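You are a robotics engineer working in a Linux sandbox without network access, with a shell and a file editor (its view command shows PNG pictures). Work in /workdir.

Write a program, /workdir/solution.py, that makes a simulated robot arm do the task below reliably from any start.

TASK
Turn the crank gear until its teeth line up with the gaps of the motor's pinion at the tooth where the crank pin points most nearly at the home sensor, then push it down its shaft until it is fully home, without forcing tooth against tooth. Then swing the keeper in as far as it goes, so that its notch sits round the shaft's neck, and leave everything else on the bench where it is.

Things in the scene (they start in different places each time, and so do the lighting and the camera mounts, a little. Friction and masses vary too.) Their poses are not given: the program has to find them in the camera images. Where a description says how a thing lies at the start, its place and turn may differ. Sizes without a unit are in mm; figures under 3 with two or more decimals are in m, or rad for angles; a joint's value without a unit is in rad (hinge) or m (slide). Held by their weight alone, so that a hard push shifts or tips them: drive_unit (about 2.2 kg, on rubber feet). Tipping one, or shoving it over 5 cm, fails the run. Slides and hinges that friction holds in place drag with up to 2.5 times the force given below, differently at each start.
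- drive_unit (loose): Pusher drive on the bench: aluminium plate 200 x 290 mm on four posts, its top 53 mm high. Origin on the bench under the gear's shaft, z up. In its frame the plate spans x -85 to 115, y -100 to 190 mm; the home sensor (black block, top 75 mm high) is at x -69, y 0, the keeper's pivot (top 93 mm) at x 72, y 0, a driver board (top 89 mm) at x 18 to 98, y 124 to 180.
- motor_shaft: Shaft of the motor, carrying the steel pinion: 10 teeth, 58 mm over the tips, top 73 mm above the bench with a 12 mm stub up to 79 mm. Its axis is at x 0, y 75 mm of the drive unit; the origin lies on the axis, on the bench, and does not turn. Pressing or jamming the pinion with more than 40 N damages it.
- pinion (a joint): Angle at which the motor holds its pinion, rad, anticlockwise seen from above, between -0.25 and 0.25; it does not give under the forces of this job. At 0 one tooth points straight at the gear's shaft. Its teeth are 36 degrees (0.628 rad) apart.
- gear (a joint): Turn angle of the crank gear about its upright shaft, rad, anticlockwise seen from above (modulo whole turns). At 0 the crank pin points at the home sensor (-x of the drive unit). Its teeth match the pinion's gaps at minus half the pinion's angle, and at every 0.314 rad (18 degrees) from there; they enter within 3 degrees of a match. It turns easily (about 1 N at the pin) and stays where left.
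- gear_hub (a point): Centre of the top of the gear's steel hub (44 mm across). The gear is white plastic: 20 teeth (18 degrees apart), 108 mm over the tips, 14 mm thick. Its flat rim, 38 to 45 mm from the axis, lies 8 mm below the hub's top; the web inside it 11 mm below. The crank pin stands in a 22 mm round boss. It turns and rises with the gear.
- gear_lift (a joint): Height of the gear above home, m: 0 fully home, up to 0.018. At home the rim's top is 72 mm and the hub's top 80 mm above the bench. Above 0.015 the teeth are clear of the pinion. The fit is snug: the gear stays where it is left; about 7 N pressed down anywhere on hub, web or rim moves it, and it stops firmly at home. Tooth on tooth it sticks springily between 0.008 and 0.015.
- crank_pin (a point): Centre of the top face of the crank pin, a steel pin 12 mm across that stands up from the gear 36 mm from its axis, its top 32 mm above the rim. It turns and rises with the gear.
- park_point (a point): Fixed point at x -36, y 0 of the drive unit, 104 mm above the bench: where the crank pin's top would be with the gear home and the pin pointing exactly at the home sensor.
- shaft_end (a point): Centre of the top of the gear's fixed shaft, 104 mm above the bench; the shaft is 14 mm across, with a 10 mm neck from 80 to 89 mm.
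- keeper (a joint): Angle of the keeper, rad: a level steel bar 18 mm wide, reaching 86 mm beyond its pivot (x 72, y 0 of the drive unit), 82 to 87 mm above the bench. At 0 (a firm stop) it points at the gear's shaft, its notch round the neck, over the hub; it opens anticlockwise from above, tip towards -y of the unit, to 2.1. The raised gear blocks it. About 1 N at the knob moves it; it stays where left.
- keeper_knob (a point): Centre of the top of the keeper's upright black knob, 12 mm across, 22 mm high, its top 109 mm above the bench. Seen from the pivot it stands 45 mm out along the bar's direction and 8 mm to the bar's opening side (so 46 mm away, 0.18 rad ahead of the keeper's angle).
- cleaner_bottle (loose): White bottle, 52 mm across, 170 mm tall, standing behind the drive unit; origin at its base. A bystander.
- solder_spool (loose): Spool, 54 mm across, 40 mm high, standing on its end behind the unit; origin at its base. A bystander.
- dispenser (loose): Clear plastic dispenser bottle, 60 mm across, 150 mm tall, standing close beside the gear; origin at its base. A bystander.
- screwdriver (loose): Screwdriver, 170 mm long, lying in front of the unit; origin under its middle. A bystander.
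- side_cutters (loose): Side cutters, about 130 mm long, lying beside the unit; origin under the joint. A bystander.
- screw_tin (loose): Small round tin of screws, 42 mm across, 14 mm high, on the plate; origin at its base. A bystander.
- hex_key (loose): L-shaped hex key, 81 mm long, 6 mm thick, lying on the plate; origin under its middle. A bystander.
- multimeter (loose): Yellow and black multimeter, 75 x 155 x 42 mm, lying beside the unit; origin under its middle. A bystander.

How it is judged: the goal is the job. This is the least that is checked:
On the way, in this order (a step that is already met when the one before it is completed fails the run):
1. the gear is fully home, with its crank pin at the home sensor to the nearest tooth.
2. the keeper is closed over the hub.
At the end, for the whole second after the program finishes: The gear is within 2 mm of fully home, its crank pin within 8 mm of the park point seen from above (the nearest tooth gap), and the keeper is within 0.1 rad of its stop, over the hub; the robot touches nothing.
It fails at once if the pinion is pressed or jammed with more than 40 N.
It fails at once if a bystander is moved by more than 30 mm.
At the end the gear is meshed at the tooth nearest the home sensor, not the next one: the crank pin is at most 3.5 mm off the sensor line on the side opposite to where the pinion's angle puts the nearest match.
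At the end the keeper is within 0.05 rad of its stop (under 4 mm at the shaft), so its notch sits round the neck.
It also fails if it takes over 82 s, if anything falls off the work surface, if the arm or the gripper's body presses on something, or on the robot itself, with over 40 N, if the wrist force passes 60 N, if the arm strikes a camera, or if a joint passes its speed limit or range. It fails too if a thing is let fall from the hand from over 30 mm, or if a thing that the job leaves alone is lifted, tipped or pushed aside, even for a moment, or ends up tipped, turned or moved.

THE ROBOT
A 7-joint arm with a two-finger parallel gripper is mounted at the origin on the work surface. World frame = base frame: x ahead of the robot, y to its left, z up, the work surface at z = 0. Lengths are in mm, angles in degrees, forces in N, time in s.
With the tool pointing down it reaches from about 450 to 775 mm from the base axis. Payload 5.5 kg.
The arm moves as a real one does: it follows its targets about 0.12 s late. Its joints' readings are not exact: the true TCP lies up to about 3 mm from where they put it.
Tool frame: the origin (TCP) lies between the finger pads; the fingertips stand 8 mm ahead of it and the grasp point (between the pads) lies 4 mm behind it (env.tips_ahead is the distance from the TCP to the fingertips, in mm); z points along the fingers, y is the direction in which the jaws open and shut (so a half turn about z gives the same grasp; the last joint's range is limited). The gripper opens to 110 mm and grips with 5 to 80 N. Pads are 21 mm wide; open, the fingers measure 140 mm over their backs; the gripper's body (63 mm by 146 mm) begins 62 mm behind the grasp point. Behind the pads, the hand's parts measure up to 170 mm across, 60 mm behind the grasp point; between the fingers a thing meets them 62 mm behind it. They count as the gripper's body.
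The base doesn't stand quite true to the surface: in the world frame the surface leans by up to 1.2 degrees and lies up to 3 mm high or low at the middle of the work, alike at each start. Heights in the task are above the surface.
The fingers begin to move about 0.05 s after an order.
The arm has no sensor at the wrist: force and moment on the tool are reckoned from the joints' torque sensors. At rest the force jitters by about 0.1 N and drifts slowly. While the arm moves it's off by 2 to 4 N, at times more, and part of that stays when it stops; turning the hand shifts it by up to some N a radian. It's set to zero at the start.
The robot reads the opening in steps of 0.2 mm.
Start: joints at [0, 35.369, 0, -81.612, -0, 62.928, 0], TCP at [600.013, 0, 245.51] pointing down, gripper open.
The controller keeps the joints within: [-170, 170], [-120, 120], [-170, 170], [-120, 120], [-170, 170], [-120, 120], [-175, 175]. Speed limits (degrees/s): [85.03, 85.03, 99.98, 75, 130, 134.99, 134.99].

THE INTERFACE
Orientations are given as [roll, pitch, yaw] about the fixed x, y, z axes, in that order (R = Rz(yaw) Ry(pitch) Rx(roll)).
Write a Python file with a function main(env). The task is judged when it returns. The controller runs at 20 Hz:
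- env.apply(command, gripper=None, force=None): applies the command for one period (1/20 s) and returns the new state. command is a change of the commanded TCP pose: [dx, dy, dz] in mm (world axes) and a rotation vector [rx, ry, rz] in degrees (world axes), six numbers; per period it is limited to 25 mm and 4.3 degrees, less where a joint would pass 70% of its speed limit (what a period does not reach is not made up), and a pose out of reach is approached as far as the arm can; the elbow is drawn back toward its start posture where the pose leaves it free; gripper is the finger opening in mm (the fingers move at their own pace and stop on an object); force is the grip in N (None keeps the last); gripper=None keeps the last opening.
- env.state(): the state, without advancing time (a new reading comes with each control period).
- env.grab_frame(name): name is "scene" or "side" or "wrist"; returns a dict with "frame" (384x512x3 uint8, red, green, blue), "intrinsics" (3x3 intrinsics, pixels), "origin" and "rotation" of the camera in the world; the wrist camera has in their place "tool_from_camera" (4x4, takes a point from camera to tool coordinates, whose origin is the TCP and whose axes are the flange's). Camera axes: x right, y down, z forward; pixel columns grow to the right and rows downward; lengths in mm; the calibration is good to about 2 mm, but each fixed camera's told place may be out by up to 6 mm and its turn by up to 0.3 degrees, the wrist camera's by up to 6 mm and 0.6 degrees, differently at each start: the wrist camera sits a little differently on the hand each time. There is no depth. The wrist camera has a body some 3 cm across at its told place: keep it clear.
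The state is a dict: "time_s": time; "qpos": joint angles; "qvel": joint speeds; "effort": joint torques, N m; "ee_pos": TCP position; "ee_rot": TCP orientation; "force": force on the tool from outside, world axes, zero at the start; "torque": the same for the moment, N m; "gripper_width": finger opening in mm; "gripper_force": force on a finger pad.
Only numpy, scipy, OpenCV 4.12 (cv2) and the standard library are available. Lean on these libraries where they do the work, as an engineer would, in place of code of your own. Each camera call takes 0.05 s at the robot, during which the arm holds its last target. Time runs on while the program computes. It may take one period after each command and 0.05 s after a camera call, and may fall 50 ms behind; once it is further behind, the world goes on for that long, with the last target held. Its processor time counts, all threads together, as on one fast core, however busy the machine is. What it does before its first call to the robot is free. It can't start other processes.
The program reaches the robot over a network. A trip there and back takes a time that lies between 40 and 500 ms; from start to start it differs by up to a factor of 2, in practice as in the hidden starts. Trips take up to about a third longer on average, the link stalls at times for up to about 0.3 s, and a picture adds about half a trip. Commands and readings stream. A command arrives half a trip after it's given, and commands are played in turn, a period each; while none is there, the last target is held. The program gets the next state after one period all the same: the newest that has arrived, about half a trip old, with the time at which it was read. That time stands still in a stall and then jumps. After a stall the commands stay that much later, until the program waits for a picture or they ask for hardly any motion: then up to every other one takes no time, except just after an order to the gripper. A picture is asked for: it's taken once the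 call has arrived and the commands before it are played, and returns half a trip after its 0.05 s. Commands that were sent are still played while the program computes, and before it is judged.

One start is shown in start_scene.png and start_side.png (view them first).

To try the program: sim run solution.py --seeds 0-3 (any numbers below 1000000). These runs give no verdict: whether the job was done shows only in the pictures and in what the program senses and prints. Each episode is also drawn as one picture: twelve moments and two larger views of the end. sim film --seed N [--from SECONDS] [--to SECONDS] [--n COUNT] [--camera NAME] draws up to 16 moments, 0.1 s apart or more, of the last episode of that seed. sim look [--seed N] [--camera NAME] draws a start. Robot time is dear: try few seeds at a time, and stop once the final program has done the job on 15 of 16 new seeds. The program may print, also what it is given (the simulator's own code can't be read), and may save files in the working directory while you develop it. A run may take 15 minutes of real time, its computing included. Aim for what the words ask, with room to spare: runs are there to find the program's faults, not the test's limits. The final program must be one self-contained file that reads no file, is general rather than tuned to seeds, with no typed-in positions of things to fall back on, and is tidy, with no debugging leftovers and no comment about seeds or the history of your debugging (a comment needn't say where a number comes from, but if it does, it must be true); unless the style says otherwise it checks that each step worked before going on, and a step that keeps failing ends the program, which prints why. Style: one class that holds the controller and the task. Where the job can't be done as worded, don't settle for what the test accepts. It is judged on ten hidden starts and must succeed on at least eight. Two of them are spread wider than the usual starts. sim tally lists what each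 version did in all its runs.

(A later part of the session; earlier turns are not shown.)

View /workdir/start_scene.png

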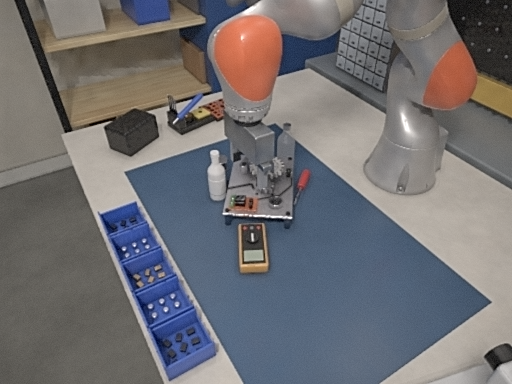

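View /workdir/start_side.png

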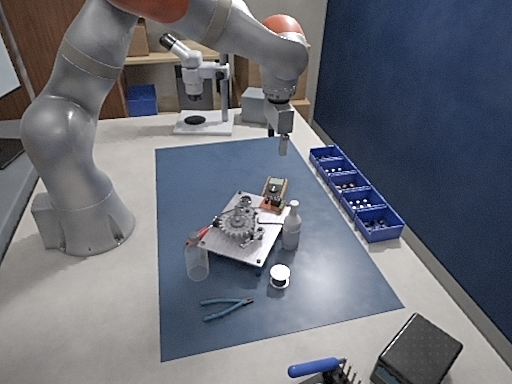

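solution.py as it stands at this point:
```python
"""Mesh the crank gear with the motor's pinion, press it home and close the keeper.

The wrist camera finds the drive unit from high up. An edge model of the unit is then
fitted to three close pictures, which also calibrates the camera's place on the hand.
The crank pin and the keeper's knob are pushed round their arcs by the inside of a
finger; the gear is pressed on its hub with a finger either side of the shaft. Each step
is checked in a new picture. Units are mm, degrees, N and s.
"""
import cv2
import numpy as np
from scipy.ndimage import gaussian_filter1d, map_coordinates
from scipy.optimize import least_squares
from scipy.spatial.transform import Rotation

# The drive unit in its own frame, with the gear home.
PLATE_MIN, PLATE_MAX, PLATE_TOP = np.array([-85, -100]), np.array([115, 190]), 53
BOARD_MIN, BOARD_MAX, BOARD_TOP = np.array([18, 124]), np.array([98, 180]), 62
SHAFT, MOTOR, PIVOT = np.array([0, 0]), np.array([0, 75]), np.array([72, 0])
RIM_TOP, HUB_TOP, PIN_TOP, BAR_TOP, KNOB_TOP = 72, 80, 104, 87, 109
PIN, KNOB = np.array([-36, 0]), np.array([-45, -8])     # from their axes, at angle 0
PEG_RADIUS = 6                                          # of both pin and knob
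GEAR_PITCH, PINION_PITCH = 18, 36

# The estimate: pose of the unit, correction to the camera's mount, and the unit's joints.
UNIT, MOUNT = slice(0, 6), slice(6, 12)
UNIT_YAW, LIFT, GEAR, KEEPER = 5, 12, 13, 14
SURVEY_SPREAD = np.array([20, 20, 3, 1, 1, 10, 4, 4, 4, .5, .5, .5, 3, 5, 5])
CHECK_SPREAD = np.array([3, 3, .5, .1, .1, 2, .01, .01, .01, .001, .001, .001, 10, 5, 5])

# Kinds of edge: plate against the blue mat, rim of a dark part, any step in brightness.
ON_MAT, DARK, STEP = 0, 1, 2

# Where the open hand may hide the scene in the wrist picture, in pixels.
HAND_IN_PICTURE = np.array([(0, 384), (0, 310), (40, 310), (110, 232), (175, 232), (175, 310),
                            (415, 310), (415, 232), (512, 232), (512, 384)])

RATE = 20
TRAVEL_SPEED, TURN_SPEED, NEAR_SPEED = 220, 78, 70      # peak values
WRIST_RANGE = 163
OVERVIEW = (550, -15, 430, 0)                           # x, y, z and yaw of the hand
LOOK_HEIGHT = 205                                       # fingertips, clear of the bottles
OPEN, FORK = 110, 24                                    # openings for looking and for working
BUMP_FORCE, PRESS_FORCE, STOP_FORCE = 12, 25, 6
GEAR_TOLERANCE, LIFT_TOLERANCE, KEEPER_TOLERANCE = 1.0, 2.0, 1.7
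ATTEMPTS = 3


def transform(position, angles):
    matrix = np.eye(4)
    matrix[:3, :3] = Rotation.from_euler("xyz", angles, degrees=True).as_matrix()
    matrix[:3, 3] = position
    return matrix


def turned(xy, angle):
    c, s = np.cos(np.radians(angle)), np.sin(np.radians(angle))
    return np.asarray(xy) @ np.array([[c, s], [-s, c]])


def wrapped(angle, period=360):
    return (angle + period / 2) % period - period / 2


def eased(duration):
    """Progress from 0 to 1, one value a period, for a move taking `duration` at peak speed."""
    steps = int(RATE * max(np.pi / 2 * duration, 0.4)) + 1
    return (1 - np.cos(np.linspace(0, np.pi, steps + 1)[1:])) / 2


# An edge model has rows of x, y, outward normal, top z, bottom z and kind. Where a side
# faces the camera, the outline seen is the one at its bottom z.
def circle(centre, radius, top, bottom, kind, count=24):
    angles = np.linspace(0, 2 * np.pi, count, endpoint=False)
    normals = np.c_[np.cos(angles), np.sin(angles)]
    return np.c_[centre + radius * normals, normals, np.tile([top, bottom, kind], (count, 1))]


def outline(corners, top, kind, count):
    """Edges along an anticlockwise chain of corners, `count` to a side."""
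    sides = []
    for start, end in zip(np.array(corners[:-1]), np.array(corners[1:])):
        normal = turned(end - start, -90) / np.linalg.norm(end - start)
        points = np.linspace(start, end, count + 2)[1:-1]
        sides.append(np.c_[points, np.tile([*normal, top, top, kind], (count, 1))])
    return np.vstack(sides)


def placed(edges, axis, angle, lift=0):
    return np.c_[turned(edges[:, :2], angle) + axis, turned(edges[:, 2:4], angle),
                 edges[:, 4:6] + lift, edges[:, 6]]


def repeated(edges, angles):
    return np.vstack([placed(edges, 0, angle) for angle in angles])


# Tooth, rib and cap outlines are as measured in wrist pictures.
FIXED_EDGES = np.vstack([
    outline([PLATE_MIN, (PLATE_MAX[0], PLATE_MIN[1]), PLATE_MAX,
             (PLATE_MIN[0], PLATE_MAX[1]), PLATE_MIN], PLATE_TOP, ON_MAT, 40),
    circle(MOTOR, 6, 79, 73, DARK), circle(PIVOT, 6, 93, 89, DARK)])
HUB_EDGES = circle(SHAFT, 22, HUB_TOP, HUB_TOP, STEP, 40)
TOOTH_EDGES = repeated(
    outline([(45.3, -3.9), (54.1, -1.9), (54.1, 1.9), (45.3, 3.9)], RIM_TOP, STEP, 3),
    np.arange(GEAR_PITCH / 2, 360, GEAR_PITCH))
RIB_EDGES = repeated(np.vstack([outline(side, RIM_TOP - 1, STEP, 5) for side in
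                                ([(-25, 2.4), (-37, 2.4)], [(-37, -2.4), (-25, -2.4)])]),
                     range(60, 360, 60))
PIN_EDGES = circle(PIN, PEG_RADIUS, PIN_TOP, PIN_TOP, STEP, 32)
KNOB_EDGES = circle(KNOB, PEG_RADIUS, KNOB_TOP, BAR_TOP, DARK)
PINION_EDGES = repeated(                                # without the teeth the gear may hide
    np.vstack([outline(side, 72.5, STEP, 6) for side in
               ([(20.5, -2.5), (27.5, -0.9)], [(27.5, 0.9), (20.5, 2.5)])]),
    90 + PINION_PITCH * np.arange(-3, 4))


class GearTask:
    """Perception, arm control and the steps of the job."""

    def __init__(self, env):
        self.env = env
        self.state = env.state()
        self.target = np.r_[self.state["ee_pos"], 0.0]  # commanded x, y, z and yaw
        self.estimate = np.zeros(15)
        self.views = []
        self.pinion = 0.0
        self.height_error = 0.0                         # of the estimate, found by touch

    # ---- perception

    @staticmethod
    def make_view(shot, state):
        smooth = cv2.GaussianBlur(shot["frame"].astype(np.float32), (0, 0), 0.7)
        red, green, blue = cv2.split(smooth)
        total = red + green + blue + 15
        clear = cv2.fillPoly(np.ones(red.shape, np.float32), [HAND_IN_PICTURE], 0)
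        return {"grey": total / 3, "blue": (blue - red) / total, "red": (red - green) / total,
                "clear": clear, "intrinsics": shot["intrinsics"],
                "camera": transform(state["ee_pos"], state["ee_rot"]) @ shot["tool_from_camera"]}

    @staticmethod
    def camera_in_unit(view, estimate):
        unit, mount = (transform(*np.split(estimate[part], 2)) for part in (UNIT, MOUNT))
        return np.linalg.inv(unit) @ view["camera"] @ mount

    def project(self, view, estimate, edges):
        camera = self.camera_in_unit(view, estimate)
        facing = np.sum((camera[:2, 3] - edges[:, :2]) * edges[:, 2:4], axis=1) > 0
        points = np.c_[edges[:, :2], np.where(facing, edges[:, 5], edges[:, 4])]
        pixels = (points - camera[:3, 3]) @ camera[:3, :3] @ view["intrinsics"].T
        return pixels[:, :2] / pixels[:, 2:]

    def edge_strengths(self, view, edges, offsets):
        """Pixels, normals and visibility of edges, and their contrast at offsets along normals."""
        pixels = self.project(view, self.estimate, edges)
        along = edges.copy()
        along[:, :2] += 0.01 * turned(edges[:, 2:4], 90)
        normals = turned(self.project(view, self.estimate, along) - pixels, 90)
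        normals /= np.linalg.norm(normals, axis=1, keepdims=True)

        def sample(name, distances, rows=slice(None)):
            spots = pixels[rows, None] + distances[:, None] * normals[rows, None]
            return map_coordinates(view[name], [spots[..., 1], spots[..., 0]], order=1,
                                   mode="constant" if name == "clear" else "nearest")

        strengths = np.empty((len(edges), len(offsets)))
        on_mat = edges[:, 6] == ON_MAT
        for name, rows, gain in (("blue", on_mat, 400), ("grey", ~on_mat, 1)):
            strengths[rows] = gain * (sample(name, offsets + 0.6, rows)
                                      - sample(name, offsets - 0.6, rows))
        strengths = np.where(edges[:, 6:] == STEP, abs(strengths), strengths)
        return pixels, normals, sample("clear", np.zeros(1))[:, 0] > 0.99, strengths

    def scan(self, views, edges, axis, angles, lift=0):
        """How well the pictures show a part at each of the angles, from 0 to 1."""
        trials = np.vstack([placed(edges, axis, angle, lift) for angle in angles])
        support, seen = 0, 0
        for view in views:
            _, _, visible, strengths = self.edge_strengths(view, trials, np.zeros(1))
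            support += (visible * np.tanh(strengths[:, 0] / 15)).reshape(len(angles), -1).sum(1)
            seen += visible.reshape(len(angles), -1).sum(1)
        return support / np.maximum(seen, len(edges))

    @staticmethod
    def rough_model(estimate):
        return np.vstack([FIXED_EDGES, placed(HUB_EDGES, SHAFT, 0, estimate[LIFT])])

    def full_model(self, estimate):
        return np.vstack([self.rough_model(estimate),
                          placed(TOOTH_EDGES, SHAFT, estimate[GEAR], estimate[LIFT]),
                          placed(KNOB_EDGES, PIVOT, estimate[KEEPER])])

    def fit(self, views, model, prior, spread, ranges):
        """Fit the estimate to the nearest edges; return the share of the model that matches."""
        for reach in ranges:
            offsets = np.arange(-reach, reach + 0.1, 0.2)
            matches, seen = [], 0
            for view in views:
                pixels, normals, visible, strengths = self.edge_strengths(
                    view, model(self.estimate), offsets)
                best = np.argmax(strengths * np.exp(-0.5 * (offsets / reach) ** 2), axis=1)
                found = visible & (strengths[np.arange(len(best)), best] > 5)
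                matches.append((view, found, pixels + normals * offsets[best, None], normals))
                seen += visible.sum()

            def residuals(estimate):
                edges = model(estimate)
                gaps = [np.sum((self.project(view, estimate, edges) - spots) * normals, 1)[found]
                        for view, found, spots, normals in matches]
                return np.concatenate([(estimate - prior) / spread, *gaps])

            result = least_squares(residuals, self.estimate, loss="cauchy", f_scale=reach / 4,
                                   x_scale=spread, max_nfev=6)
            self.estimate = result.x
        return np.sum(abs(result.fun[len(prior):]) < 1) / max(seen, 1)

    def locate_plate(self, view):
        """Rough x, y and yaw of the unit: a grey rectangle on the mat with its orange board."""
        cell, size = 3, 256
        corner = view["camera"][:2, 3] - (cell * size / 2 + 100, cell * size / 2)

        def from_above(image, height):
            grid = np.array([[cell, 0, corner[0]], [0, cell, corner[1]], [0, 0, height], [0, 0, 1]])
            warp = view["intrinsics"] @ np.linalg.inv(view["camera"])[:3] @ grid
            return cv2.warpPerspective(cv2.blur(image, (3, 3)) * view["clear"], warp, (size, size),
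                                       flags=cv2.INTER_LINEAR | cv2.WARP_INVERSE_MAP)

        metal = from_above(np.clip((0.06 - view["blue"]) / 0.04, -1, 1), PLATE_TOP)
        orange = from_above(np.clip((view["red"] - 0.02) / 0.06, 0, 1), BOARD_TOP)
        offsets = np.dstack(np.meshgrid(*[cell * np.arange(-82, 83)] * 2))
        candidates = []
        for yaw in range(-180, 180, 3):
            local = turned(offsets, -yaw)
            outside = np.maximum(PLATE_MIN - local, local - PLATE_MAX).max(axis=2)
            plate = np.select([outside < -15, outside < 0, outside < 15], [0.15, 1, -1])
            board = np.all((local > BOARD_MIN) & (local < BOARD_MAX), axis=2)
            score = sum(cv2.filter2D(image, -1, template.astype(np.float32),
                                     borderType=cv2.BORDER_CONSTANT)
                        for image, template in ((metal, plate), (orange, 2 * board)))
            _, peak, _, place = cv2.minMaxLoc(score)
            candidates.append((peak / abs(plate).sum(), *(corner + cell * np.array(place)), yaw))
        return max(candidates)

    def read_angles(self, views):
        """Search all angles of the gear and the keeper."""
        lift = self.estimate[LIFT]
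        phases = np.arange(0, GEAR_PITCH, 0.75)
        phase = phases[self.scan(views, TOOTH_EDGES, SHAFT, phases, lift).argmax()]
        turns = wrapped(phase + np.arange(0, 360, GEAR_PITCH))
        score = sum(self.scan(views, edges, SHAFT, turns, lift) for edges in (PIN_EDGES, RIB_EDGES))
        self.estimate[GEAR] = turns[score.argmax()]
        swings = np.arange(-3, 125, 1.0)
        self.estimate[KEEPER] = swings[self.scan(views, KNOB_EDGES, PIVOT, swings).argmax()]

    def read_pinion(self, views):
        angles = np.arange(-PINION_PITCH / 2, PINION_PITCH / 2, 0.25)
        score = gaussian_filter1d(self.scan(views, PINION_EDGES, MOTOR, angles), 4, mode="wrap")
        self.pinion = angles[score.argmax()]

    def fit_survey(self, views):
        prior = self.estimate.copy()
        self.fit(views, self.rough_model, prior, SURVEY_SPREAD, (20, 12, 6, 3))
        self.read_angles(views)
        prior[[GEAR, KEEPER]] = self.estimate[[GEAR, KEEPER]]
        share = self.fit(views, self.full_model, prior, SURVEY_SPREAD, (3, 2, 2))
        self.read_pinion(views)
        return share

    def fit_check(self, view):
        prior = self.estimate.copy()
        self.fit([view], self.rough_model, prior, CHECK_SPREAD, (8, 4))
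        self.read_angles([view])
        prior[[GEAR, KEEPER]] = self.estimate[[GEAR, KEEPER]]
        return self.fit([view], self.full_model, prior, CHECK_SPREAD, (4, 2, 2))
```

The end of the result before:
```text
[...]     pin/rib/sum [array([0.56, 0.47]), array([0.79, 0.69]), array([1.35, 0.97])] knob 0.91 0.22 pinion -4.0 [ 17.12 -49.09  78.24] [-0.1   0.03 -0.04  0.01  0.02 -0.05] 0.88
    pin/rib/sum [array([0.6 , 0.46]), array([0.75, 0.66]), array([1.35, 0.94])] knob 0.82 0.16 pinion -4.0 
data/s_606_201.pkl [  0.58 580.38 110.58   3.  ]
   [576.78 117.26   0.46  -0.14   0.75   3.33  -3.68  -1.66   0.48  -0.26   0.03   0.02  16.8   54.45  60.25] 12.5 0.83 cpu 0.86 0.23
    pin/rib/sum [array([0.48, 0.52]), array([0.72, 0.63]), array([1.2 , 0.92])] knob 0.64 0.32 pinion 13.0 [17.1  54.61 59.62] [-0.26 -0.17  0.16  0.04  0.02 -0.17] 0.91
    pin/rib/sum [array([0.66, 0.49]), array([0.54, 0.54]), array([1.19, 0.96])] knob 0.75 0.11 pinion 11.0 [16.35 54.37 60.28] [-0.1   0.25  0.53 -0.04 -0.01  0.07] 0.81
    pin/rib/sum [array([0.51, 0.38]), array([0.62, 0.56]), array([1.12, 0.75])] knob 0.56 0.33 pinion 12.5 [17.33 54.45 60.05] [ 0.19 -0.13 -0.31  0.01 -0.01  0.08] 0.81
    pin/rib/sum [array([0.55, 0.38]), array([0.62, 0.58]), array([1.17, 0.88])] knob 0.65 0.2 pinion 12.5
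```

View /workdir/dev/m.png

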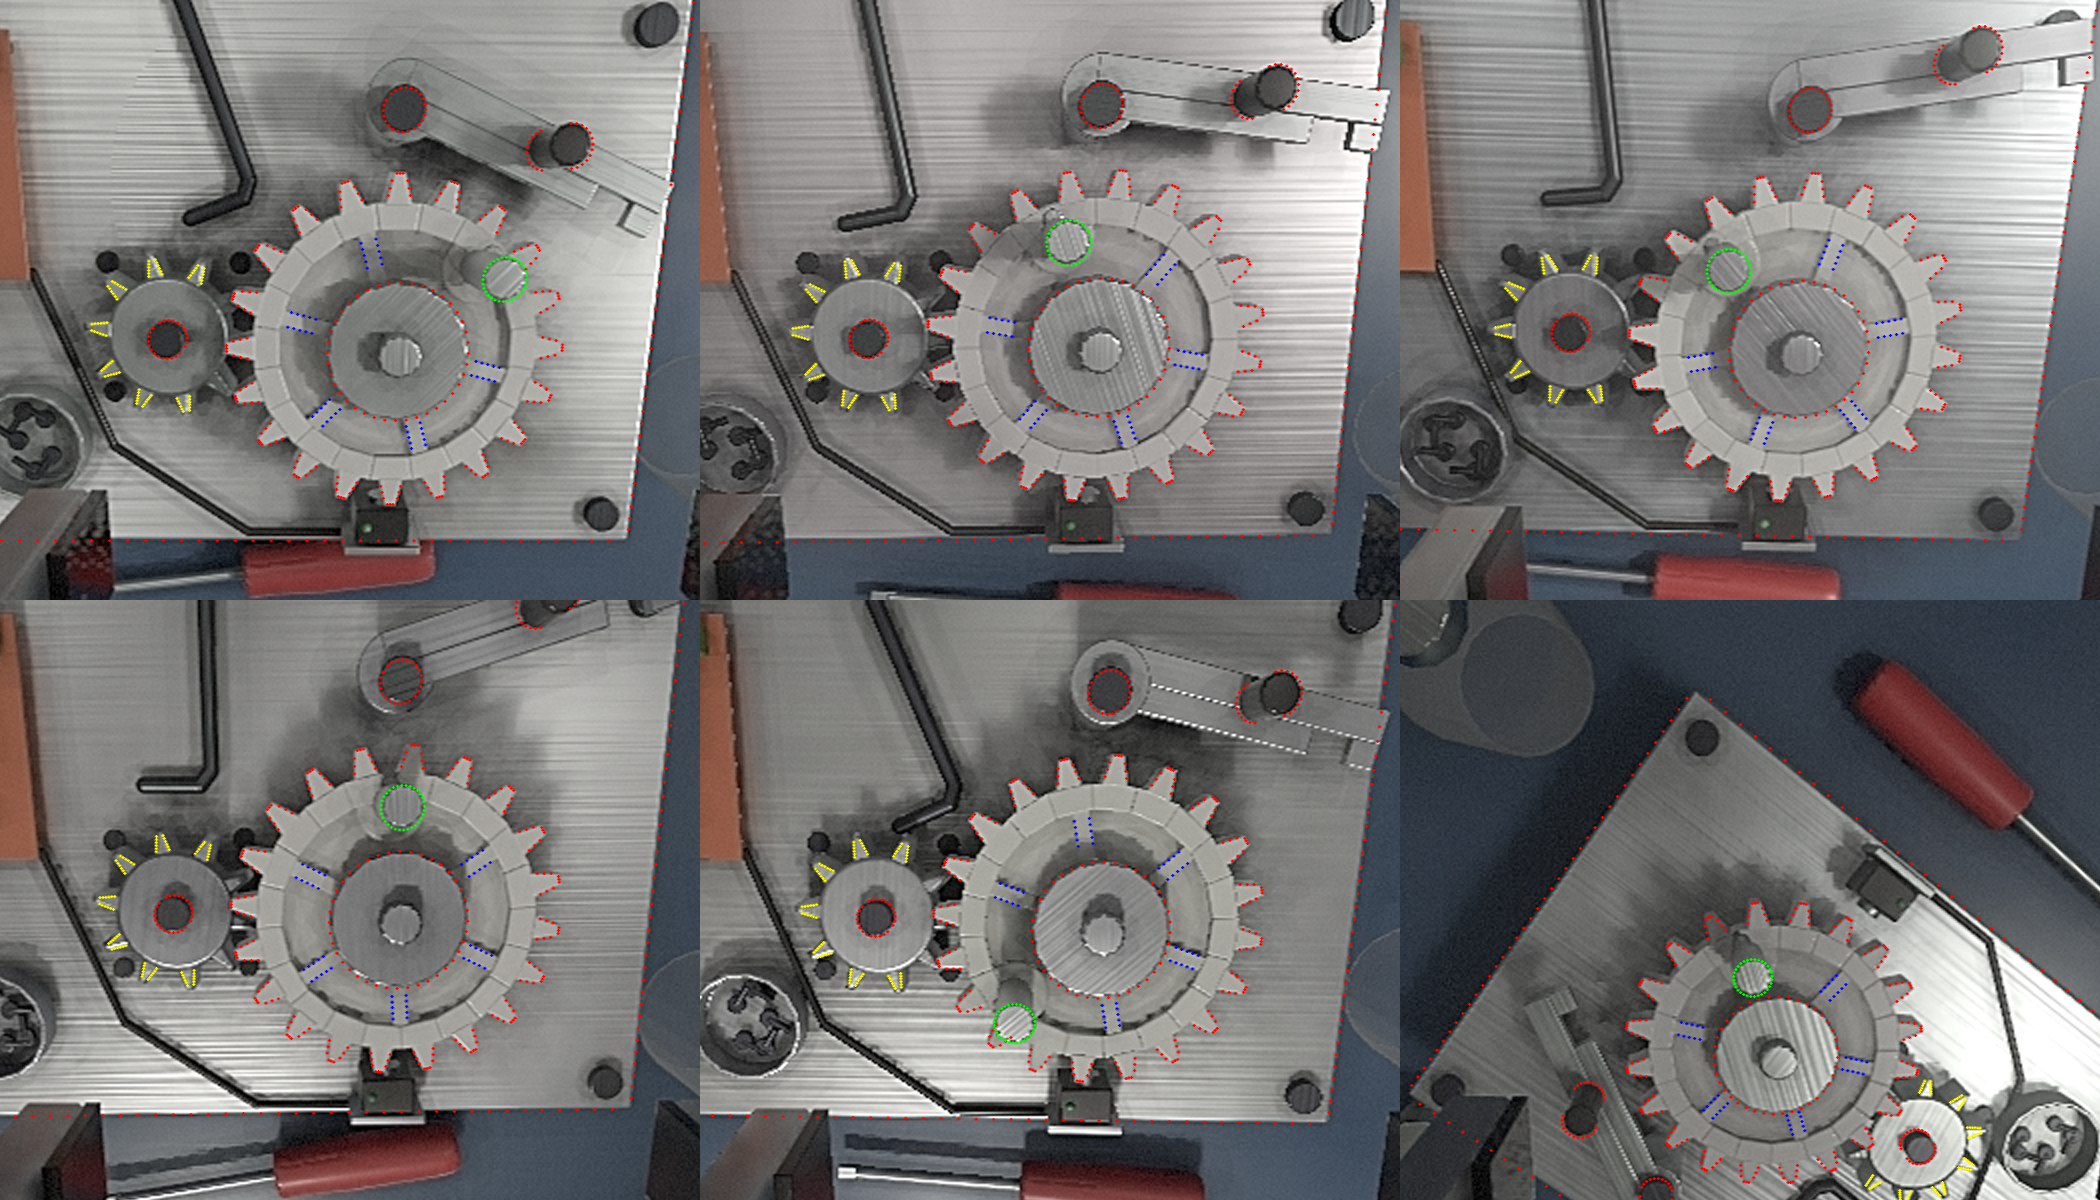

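```bash
cd /workdir; cat >> solution.py <<'E'

    # ---- arm control

    def step(self, target, opening=None):
        change = target - self.target
        self.target = np.array(target, float)
        self.state = self.env.apply([*change[:3], 0, 0, change[3]], gripper=opening)

    def lag(self):
        """How far the last reading is from the commanded x, y, z and yaw."""
        return np.r_[self.target[:3] - self.state["ee_pos"],
                     wrapped(self.target[3] + 180 - self.state["ee_rot"][2])]

    def settle(self, opening=None):
        """Wait until the arm has arrived and the fingers have their opening."""
        for _ in range(3 * RATE):
            self.step(self.target, opening)
            if abs(self.lag()).max() < 0.1 and (
                    opening is None or abs(self.state["gripper_width"] - opening) < 1.5):
                return
        if abs(self.lag()).max() > 1:
            raise RuntimeError(f"the arm does not reach {self.target.round(1)}")

    def follow(self, path, opening=None, guarded=False):
        """Send a path; if guarded, retrace it after a bump. Return whether it was completed."""
        rest = self.state["force"]
        for index, target in enumerate(path):
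            self.step(target, opening)
            if guarded and np.linalg.norm(self.state["force"] - rest) > BUMP_FORCE:
                self.follow(path[:index][::-1][:RATE // 2])
                return False
        return True

    def move(self, target, speed=TRAVEL_SPEED, opening=None, guarded=False):
        change = np.asarray(target) - self.target
        progress = eased(max(np.linalg.norm(change[:3]) / speed, abs(change[3]) / TURN_SPEED))
        return self.follow(self.target + np.outer(progress, change), opening, guarded)

    def hand_at(self, xy, height, yaw):
        """Target with the fingertips at a point, and the hand at a yaw, of the unit's frame."""
        point = transform(*np.split(self.estimate[UNIT], 2)) @ np.r_[xy, height, 1]
        return np.r_[point[:2], point[2] + self.env.tips_ahead + self.height_error,
                     self.estimate[UNIT_YAW] + yaw]

    def half_turns(self, *yaws):
        """The multiple of 180 to add to these yaws that suits the last joint's range best."""
        bearing = np.degrees(np.arctan2(self.estimate[1], self.estimate[0]))
        wrist = np.array(yaws) + self.estimate[UNIT_YAW] - bearing
        return min(range(-360, 361, 180),
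                   key=lambda shift: (max(abs(wrist + shift).max(), WRIST_RANGE),
                                      abs(wrist[-1] + shift)))

    def lower_fork(self, xy, height, yaw):
        """Bring the narrowly opened fingers down from above; return whether the way was free."""
        self.move(self.hand_at(xy, LOOK_HEIGHT, yaw), opening=FORK)
        self.move(self.hand_at(xy, HOVER_HEIGHT, yaw))
        self.settle(FORK)
        free = self.move(self.hand_at(xy, height, yaw), NEAR_SPEED, guarded=True)
        if free:
            self.settle()
        return free

    def rise(self):
        self.move(np.r_[self.target[:2], self.hand_at(SHAFT, LOOK_HEIGHT, 0)[2], self.target[3]])

    def creep(self, direction, distance, speed, limit):
        """Advance until the resistance reaches the limit; return whether it did."""
        start, rest = self.target, self.rest_force()
        for travel in np.arange(0, distance, speed / RATE):
            self.step(start + np.r_[direction, 0] * travel)
            if (rest - self.state["force"]) @ direction > limit:
                return True
        return False

    def rest_force(self):
        forces = []
        for _ in range(3):
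            self.step(self.target)
            forces.append(self.state["force"])
        return np.mean(forces, axis=0)

    # ---- looking

    def take_view(self, target):
        self.move(target, opening=OPEN)
        self.settle(OPEN)
        shot = self.env.grab_frame("wrist")
        self.state = self.env.state()
        return self.make_view(shot, self.state)

    def close_view(self, yaw=0):
        yaw += self.half_turns(0)
        return self.take_view(self.hand_at((18, 12) - turned((20, 10), yaw), LOOK_HEIGHT, yaw))

    def survey(self):
        for side in (0, 90, -90):
            score, x, y, yaw = self.locate_plate(self.take_view(np.add(OVERVIEW, (0, side, 0, 0))))
            if score < 0.45:
                continue
            self.estimate[:] = 0
            self.estimate[[0, 1, UNIT_YAW, LIFT]] = x, y, yaw, 17
            self.views = [self.close_view(turn) for turn in (-70, 0, 70)]
            if self.fit_survey(self.views) > MIN_MATCH:
                return
        raise RuntimeError("the drive unit was not found")

    def check(self):
        """Update the estimate from a new close picture."""
        before = self.estimate
        for yaw in (0, 40, -40):
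            if self.fit_check(self.close_view(yaw)) > MIN_MATCH:
                return
            self.estimate = before
        raise RuntimeError("the pictures no longer match the drive unit")

    # ---- the job

    def swing(self, axis, peg, start, end, height):
        """Push an upright peg round an axis with the inside of one finger.

        The jaws end up square to the peg's arc, and start partly so to spare the last joint.
        Return the direction of the push at the end, or None after a bump.
        """
        square = wrapped(np.degrees(np.arctan2(peg[1], peg[0])), 180) + end
        skewed = square + 0.78 * (start - end)
        shift = self.half_turns(skewed, square)
        sense = np.sign(end - start) * np.sign(turned(peg, end) @ turned((1, 0), square + shift))

        def push_direction(yaw):
            return sense * turned((0, 1), yaw + shift)

        def pushing(progress):
            yaw = skewed + progress * (square - skewed)
            centre = axis + turned(peg, start + progress * (end - start))
            return self.hand_at(centre + (FORK / 2 - PEG_RADIUS) * push_direction(yaw),
                                height, yaw + shift)

        if (self.lower_fork(axis + turned(peg, start), height, skewed + shift)
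                and self.move(pushing(0), 15, guarded=True)
                and self.follow([pushing(t) for t in eased(abs(end - start) / SWING_SPEED)],
                                guarded=True)):
            self.settle()
            return np.r_[turned(push_direction(square), self.estimate[UNIT_YAW]), 0]
        return None

    def let_go(self, direction):
        if direction is not None:
            self.move(self.target - np.r_[direction, 0] * 4, NEAR_SPEED)
        self.rise()

    def turn_gear(self, goal):
        bias = 0.0
        for _ in range(ATTEMPTS + 1):
            start = goal + wrapped(self.estimate[GEAR] - goal)
            if abs(start - goal) < GEAR_TOLERANCE:
                return
            height = PIN_TOP + self.estimate[LIFT] - 13
            self.let_go(self.swing(SHAFT, PIN, start, goal - bias, height))
            self.check()
            miss = wrapped(self.estimate[GEAR] - goal)
            if abs(miss) < GEAR_TOLERANCE:
                return
            if abs(miss) < 5:
                bias += miss
        raise RuntimeError(f"the gear stays {miss:.1f} degrees off its match")

    def press_gear(self):
        """Press the hub until it stops; return whether the gear is then home."""
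        lift = self.estimate[LIFT]
        if self.lower_fork(SHAFT, HUB_TOP + lift + 7, self.half_turns(0)):
            self.creep(np.array([0, 0, -1]), lift + 14, 4, PRESS_FORCE)
        self.rise()
        self.check()
        return self.estimate[LIFT] < LIFT_TOLERANCE

    def seat_gear(self):
        for offset in (0, 2.5, -2.5):
            self.turn_gear(-self.pinion / 2 + offset)
            if self.press_gear():
                return
        raise RuntimeError(f"the gear sticks {self.estimate[LIFT]:.1f} mm above home")

    def close_keeper(self):
        for _ in range(ATTEMPTS):
            direction = self.swing(PIVOT, KNOB, self.estimate[KEEPER], min(3, self.estimate[KEEPER] - 1), KNOB_TOP - 11)
            if direction is not None:
                self.creep(direction, 5, 2, STOP_FORCE)
            self.let_go(direction)
            self.check()
            if self.estimate[KEEPER] < KEEPER_TOLERANCE:
                return
        raise RuntimeError(f"the keeper stays {self.estimate[KEEPER]:.1f} degrees open")

    def run(self):
        self.survey()
        self.seat_gear()
        self.close_keeper()
        print(f"Done: pinion at {self.pinion:.1f}, gear at {self.estimate[GEAR]:.1f} and keeper at "
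              f"{self.estimate[KEEPER]:.1f} degrees, gear {self.estimate[LIFT]:.1f} mm above home.")


def main(env):
    try:
        GearTask(env).run()
    except RuntimeError as error:
        print(f"Stopped: {error}.")
E
python3 - <<'E'
s=open('/workdir/solution.py').read()
s=s.replace("TRAVEL_SPEED, TURN_SPEED, NEAR_SPEED = 220, 78, 70      # peak values","TRAVEL_SPEED, NEAR_SPEED = 220, 35                      # peak values, mm/s\nTURN_SPEED, SWING_SPEED = 78, 70                        # peak values, degrees/s")
s=s.replace("OPEN, FORK =","HOVER_HEIGHT = 131                                      # fingertips, clear of the raised pin\nOPEN, FORK =").replace("ATTEMPTS = 3","MIN_MATCH = 0.6                                         # share of the model's edges in a good fit\nATTEMPTS = 3")
open('/workdir/solution.py','w').write(s)
E
cat > dev/tail.py <<'E'

import pickle
_LOG=[];_RAW=[];_EV=[]
class Dev(GearTask):
    def step(s,t,o=None):
        super().step(t,o);q=s.state;_LOG.append(np.r_[q['time_s'],s.target,q['ee_pos'],q['force'],q['gripper_width'],q['qpos']])
    def make_view(s,f,st):
        _RAW.append((f,st));return super().make_view(f,st)
def _wrap(n):
    def g(s,*a,**k):
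        i=len(_LOG);r=getattr(GearTask,n)(s,*a,**k);_EV.append((n,i,len(_LOG),s.estimate.copy(),s.pinion,len(_RAW)))
        print(f"{s.state['time_s']:5.1f} {n}",np.round(r,2) if r is not None else None,(s.estimate.round(1) if n=='fit_survey' else s.estimate[[0,1,2,5,12,13,14]].round(1)) if n.startswith('fit') else '',(s.pinion,round(s.height_error,1)) if n.startswith('fit') else '')
        return r
    setattr(Dev,n,g)
for _n in ('locate_plate','fit_survey','fit_check','swing','creep'): _wrap(_n)
def main(env):
    np.set_printoptions(suppress=True,linewidth=200)
    t=Dev(env)
    try: t.run()
    except RuntimeError as e: print('STOP',e)
    finally: pickle.dump((_LOG,_RAW,_EV),open(f'/workdir/data/r_{int(t.estimate[0])}_{int(t.estimate[1])}.pkl','wb'))
E
cat solution.py dev/tail.py > dev/run.py; sim run dev/run.py --seeds 0
```

```text
seed 0: stopped at 38.42 s: the program stopped with an error, or used up its computing time (38.42 s, 1.63 s of it while the program computed)
  peaks (forces smoothed over 0.04 s; joint_speed as a share of its limit): {'wrist_N': 27.67, 'joint_speed': 0.54}
  printed:
    Traceback (most recent call last):
      File "/workdir/dev/run.py", line 502, in main
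        try: t.run()
             ~~~~~^^
      File "/workdir/dev/run.py", line 473, in run
        self.seat_gear()
        ~~~~~~~~~~~~~~^^
      File "/workdir/dev/run.py", line 456, in seat_gear
        if self.press_gear():
           ~~~~~~~~~~~~~~~^^
      File "/workdir/dev/run.py", line 448, in press_gear
        self.creep(np.array([0, 0, -1]), lift + 14, 4, PRESS_FORCE)
        ~~~~~~~~~~^^^^^^^^^^^^^^^^^^^^^^^^^^^^^^^^^^^^^^^^^^^^^^^^^
      File "/workdir/dev/run.py", line 495, in g
        print(f"{s.state['time_s']:5.1f} {n}",np.round(r,2) if r is not None else None,(s.estimate.round(1) if n=='fit_survey' else s.estimate[[0,1,2,5,12,13,14]].round(1)) if n.startswith('fit') else '',(s.pinion,round(s.height_error,1)) if n.startswith('fit') else '')
                                              ~~~~~~~~^^^^^
    numpy._core._exceptions._UFuncOutputCastingError: Cannot cast ufunc 'multiply' output from dtype('float64') to dtype('bool') with casting rule 'same_kind'
      1.8 locate_plate [  0.69 478.38  32.57   9.  ]  
      9.1 fit_survey 0.85 [482.6  32.6   0.3  -0.    0.3   9.2  -4.1  -3.3   0.2   0.2   0.6   0.   15.9 -81.3 107.8] (np.float64(8.75), 0.0)
     19.9 swing [ 0.08 -1.    0.  ]  
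     22.0 fit_check 0.83 [482.5  32.6   0.3   9.2  16.   -5.7 108.3] (np.float64(8.75), 0.0)
     26.3 swing [ 0.11 -0.99  0.  ]  
     28.8 fit_check 0.83 [482.5  32.6   0.3   9.2  16.   -4.5 108. ] (np.float64(8.75), 0.0)
seed 0 drawn, picture: /workdir/pics/film_16_0.png
1 run
```

```bash
cd /workdir; sed -i 's/np.round(r,2) if/np.round(np.array(r,float),2) if/' dev/tail.py; cat > dev/log.py <<'E'
import sys,pickle,numpy as np
np.set_printoptions(precision=2,suppress=True,linewidth=200)
L,R,EV=pickle.load(open(sys.argv[1],'rb'));L=np.array(L)
for n,i,j,e,p,k in EV:
    if n in sys.argv[2].split(','):
        print(n)
        for r in L[i:j+int(sys.argv[4]):int(sys.argv[3])]: print(r[0].round(2),r[1:5],r[1:4]-r[5:8],r[8:11],r[11].round(1))
E
python3 dev/log.py data/r_482_32.pkl creep 3 0; python3 dev/log.py data/r_482_32.pkl swing 5 10; python3 -c "import matplotlib"
```

View /workdir/pics/film_16_0.png

```text
creep
32.02 [482.98  32.74 111.3    9.21] [ 0.02  0.01 -0.02] [-1.07  0.46  0.49] 24.0
32.17 [482.98  32.74 111.3    9.21] [ 0. -0.  0.] [-1.14  0.34  0.51] 24.0
32.33 [482.98  32.74 110.7    9.21] [ 0.01  0.   -0.59] [-1.17  0.41  0.63] 24.0
32.48 [482.98  32.74 110.1    9.21] [-0.    0.   -0.84] [-1.2   0.31  0.26] 24.0
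32.62 [482.98  32.74 109.5    9.21] [ 0.01  0.   -0.85] [-1.43 -0.36  0.17] 24.0
32.78 [482.98  32.74 108.9    9.21] [ 0.01  0.   -0.85] [-1.49 -0.11  1.21] 24.0
32.92 [482.98  32.74 108.3    9.21] [ 0.01  0.   -0.86] [-2.58 -0.22  1.12] 24.0
33.08 [482.98  32.74 107.7    9.21] [ 0.01  0.   -0.85] [-2.19  0.2   1.57] 24.0
33.22 [482.98  32.74 107.1    9.21] [ 0.01  0.01 -0.86] [-2.    0.22  1.33] 24.0
33.38 [482.98  32.74 106.5    9.21] [ 0.    0.   -0.86] [-1.39  0.93  1.4 ] 24.0
33.52 [482.98  32.74 105.9    9.21] [ 0.    0.   -0.86] [-1.9   1.01  0.79] 24.0
33.67 [482.98  32.74 105.3    9.21] [ 0.01  0.   -0.86] [-1.62  0.77  0.34] 24.0
33.83 [482.98  32.74 104.7    9.21] [ 0.    0.   -0.86] [-1.59  0.82  0.63] 24.0
33.98 [482.98  32.74 104.1    9.21] [ 0.01  0.01 -0.85] [-1.98  0.09  0.43] 24.0
34.12 [482.98  32.74 103.5    9.21] [ 0.01 -0.01 -0.9 ] [-2.76  0.76  5.13] 24.0
34.28 [482.98  32.74 102.9    9.21] [-0.02 -0.01 -1.  ] [-3.79  0.42  9.58] 24.0
34.42 [482.98  32.74 102.3    9.21] [-0.01 -0.01 -1.  ] [-3.31 -0.2   9.43] 24.0
34.58 [482.98  32.74 101.7    9.21] [-0.01 -0.02 -1.01] [-3.54 -0.08  9.94] 24.0
34.72 [482.98  32.74 101.1    9.21] [ 0.   -0.01 -1.  ] [-3.6   0.76 10.13] 24.0
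34.88 [482.98  32.74 100.5    9.21] [ 0.   -0.01 -1.01] [-3.54  0.58 10.18] 24.0
35.02 [482.98  32.74  99.9    9.21] [ 0.01 -0.01 -1.  ] [-3.48  0.75  9.52] 24.0
35.17 [482.98  32.74  99.3    9.21] [ 0.01 -0.02 -1.  ] [-3.57  0.5   8.92] 24.0
35.33 [482.98  32.74  98.7    9.21] [ 0.02 -0.02 -1.  ] [-4.05  0.45  9.14] 24.0
35.48 [482.98  32.74  98.1    9.21] [ 0.02 -0.02 -1.  ] [-4.17  0.11  8.57] 24.0
35.62 [482.98  32.74  97.5    9.21] [ 0.03 -0.01 -0.99] [-3.95 -0.29  9.13] 24.0
35.77 [482.98  32.74  96.9    9.21] [ 0.03 -0.02 -1.03] [-4.47 -0.41  9.  ] 24.0
35.92 [482.98  32.74  96.3    9.21] [ 0.04 -0.02 -0.99] [-5.11 -0.41  9.36] 24.0
36.08 [482.98  32.74  95.7    9.21] [ 0.04 -0.01 -0.99] [-4.56 -0.27 10.03] 24.0
36.22 [482.98  32.74  95.1    9.21] [ 0.05 -0.02 -0.99] [-3.66  0.42  9.97] 24.0
36.38 [482.98  32.74  94.5    9.21] [ 0.06 -0.01 -0.98] [-4.51  0.06  9.78] 24.0
36.52 [482.98  32.74  93.9    9.21] [ 0.05 -0.02 -0.99] [-4.75  0.58  9.27] 24.0
36.67 [482.98  32.74  93.3    9.21] [ 0.06 -0.01 -0.98] [-5.09  0.71  9.36] 24.0
36.83 [482.98  32.74  92.7    9.21] [ 0.06 -0.02 -0.98] [-4.83  0.78  9.81] 24.0
36.98 [482.98  32.74  92.1    9.21] [ 0.07 -0.01 -0.98] [-4.78  0.91  9.73] 24.0
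37.12 [482.98  32.74  91.5    9.21] [ 0.08 -0.01 -0.98] [-4.51  0.71  9.67] 24.0
37.28 [482.98  32.74  90.9    9.21] [ 0.08 -0.02 -0.98] [-4.63 -0.28  9.78] 24.0
37.42 [482.98  32.74  90.3    9.21] [ 0.09 -0.01 -0.97] [-4.12 -0.45  9.84] 24.0
37.58 [482.98  32.74  89.7    9.21] [ 0.09 -0.01 -0.98] [-4.3  -0.51  9.71] 24.0
37.72 [482.98  32.74  89.1    9.21] [ 0.1  -0.01 -0.97] [-4.72 -0.94  9.88] 24.0
37.88 [482.98  32.74  88.5    9.21] [ 0.1  -0.01 -0.97] [-4.72 -0.79  9.95] 24.0
38.02 [482.98  32.74  87.9    9.21] [ 0.09 -0.   -0.98] [-5.19 -0.16  9.85] 24.0
38.17 [482.98  32.74  87.3    9.21] [ 0.11 -0.   -0.97] [-4.66 -1.04  9.26] 24.0
38.33 [482.98  32.74  86.7    9.21] [ 0.08  0.   -1.07] [-5.97 -1.04 20.73] 24.0
swing
9.44 [500.26  25.73 213.    78.89] [-0.02  0.04  0.  ] [-9.33 -3.76 -0.24] 110.1
9.69 [499.48  26.9  213.01  75.1 ] [-0.74  1.12  0.01] [-9.17 -4.54 -0.44] 61.2
9.94 [497.63  29.66 213.03  66.18] [-1.75  2.63  0.03] [-8.41 -4.53  0.66] 24.2
10.19 [494.88  33.77 213.05  52.87] [-2.61  3.94  0.05] [-7.36 -3.2  -0.37] 24.0
10.44 [491.44  38.91 213.08  36.24] [-3.27  4.92  0.06] [-6.54 -0.98 -0.85] 24.0
10.69 [487.59  44.65 213.12  17.64] [-3.65  5.5   0.07] [-4.19  0.25 -0.79] 24.0
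10.94 [483.65  50.55 213.16  -1.43] [-3.76  5.64  0.07] [-2.52  0.13 -1.8 ] 24.0
11.19 [479.93  56.1  213.19 -19.42] [-3.56  5.33  0.05] [-0.5   0.11 -1.25] 24.0
11.44 [476.73  60.88 213.22 -34.87] [-3.05  4.57  0.05] [ 1.93 -1.1  -1.03] 24.0
11.69 [474.32  64.48 213.25 -46.53] [-2.31  3.46  0.04] [ 3.89 -2.47 -0.21] 24.0
11.94 [472.88  66.62 213.26 -53.46] [-1.38  2.07  0.02] [ 5.42 -2.76 -0.75] 24.0
12.19 [472.52  67.16 211.76 -55.2 ] [-0.36  0.53 -1.49] [ 5.18 -3.86 -1.67] 24.0
12.44 [472.32  67.1  171.   -55.2 ] [ -0.37  -0.07 -38.36] [ 4.88 -2.6   1.59] 24.0
12.69 [472.17  67.05 139.26 -55.2 ] [ -0.35  -0.1  -29.73] [ 4.47 -3.13 -0.44] 24.0
12.94 [472.17  67.05 139.26 -55.2 ] [ 0.17  0.03 -1.16] [ 4.66 -4.86 -0.82] 24.0
13.19 [472.16  67.05 138.78 -55.2 ] [ 0.01  0.01 -0.5 ] [ 5.36 -4.55  0.42] 24.0
13.44 [472.14  67.04 133.73 -55.2 ] [-0.04  0.   -4.77] [ 3.95 -3.79  0.54] 24.0
13.69 [472.1   67.03 125.49 -55.2 ] [-0.06 -0.01 -7.83] [ 5.02 -4.25  0.38] 24.0
13.94 [472.06  67.02 118.09 -55.2 ] [-0.04 -0.   -7.07] [ 2.95 -3.25 -0.02] 24.0
14.19 [472.05  67.01 115.15 -55.2 ] [ 0.    0.01 -2.86] [ 4.44 -3.83  0.36] 24.0
14.44 [472.05  67.01 115.15 -55.2 ] [ 0.02  0.   -0.1 ] [ 4.33 -4.03  0.1 ] 24.0
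14.68 [470.99  66.27 115.15 -55.2 ] [-1.05 -0.74  0.01] [ 4.12 -4.    0.02] 24.0
14.94 [468.19  64.33 115.17 -55.2 ] [-2.62 -1.82  0.02] [ 4.96 -4.16 -0.27] 24.0
15.19 [467.04  63.55 115.18 -55.08] [-1.1  -0.74  0.01] [ 4.22 -3.96  0.42] 24.0
15.43 [464.19  62.03 115.19 -50.96] [-2.77 -1.49  0.02] [ 4.64 -4.47 -0.55] 24.0
15.69 [458.38  57.71 115.23 -41.73] [-5.61 -4.19  0.01] [ 8.09 -0.67 -0.49] 24.0
15.94 [452.12  50.08 115.27 -29.22] [-6.05 -7.49 -0.  ] [4.81 3.94 1.52] 24.0
16.19 [448.02  40.33 115.3  -15.92] [-3.89 -9.54  0.03] [2.78 3.13 0.83] 24.0
16.4 [446.9   31.2  115.32  -4.45] [ -1.42 -10.59   0.05] [-0.99  3.47 -0.36] 24.0
16.69 [447.43  25.27 115.33   2.91] [ 0.7  -6.06  0.06] [-4.02  3.62 -0.29] 24.0
16.94 [447.73  23.74 115.33   4.82] [ 0.54 -1.73  0.07] [-3.28  1.79 -1.1 ] 24.0
17.19 [447.73  23.74 115.33   4.82] [ 0.23 -0.13  0.06] [-3.48  3.01  0.12] 24.0
17.44 [447.73  23.74 115.33   4.82] [ 0.22 -0.08  0.06] [-3.58  2.46 -0.06] 24.0
17.69 [447.73  23.74 115.33   4.82] [ 0.22 -0.09  0.06] [-3.57  2.32 -0.4 ] 24.0
17.94 [447.73  23.74 115.33   4.82] [ 0.23 -0.09  0.06] [-3.69  2.22 -0.29] 24.0
18.19 [447.73  23.74 115.33   4.82] [ 0.22 -0.08  0.06] [-3.7  2.3 -0.1] 24.0
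18.44 [447.73  23.74 115.33   4.82] [ 0.23 -0.09  0.06] [-3.52  2.29 -0.33] 24.0
18.69 [447.73  23.74 115.33   4.82] [ 0.23 -0.08  0.06] [-3.75  2.21 -0.24] 24.0
18.94 [447.73  23.74 115.33   4.82] [ 0.23 -0.08  0.07] [-3.6   2.02 -0.11] 24.0
19.19 [447.73  23.74 115.33   4.82] [ 0.23 -0.08  0.06] [-3.68  2.27 -0.29] 24.0
19.44 [447.73  23.74 115.33   4.82] [ 0.21 -0.09  0.06] [-3.39  2.36 -0.43] 24.0
19.69 [447.73  23.74 115.33   4.82] [ 0.22 -0.08  0.06] [-3.23  2.26 -0.28] 24.0
19.94 [447.72  23.86 115.33   4.82] [0.2  0.03 0.06] [-3.35  2.42 -0.33] 24.0
20.19 [447.47  26.73 115.33   4.82] [-0.17  2.36  0.02] [-0.82  0.31 -0.04] 24.0
swing
22.18 [480.26  34.44 213.28   9.04] [-1.01 -0.12  0.01] [-1.84  1.35 -0.83] 110.1
22.43 [456.01  31.67 213.45   5.38] [-20.02  -2.28   0.16] [ 0.72  1.63 -0.56] 61.2
22.68 [447.55  30.7  207.63   4.11] [-4.81 -0.55 -5.85] [-2.09  0.07 -1.36] 24.2
22.93 [447.33  30.63 161.14   4.11] [ -0.55  -0.07 -37.69] [-1.5   0.94  1.02] 24.0
23.18 [447.22  30.6  139.51   4.11] [ -0.13  -0.01 -14.95] [-2.28  1.13 -3.3 ] 24.0
23.43 [447.22  30.6  139.51   4.11] [ 0.08 -0.   -0.2 ] [-1.05  0.83 -0.25] 24.0
23.68 [447.21  30.6  137.6    4.11] [-0.01 -0.   -1.84] [-1.26  0.77  0.55] 24.0
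23.93 [447.18  30.59 130.88   4.11] [-0.04 -0.01 -5.5 ] [-0.74  1.27 -0.6 ] 24.0
24.18 [447.14  30.58 122.5    4.11] [-0.04 -0.01 -6.6 ] [-0.21 -0.03  0.19] 24.0
24.43 [447.11  30.57 116.56   4.11] [-0.02 -0.01 -4.47] [-0.84 -0.79  0.92] 24.0
24.68 [447.1   30.57 115.48   4.11] [ 0.03  0.   -0.64] [-2.14  1.69  0.67] 24.0
24.93 [447.13  30.22 115.48   4.11] [ 0.04 -0.34 -0.  ] [-2.63  1.74  0.49] 24.0
25.18 [447.34  27.21 115.48   4.11] [ 0.18 -2.48  0.  ] [-2.4   1.78 -0.56] 24.0
25.43 [447.53  24.67 115.48   4.11] [ 0.14 -1.85  0.01] [-1.13  1.5   0.1 ] 24.0
25.68 [447.67  23.93 115.48   4.94] [ 0.14 -0.71  0.  ] [-1.37  1.05  0.35] 24.0
25.93 [447.88  23.   115.48   6.11] [ 0.15 -0.7   0.  ] [-1.5   2.45  0.76] 24.0
26.18 [447.88  23.   115.48   6.11] [ 0.02 -0.13  0.  ] [-1.46  2.49  1.3 ] 24.0
26.43 [447.77  23.99 115.48   6.11] [-0.09  0.9   0.01] [-1.67  2.26  1.02] 24.0
26.68 [447.46  26.86 115.48   6.11] [-0.23  2.14  0.01] [-1.95  0.02 -0.1 ] 24.0
Traceback (most recent call last):
  File "<string>", line 1, in <module>
    import matplotlib
ModuleNotFoundError: No module named 'matplotlib'
```

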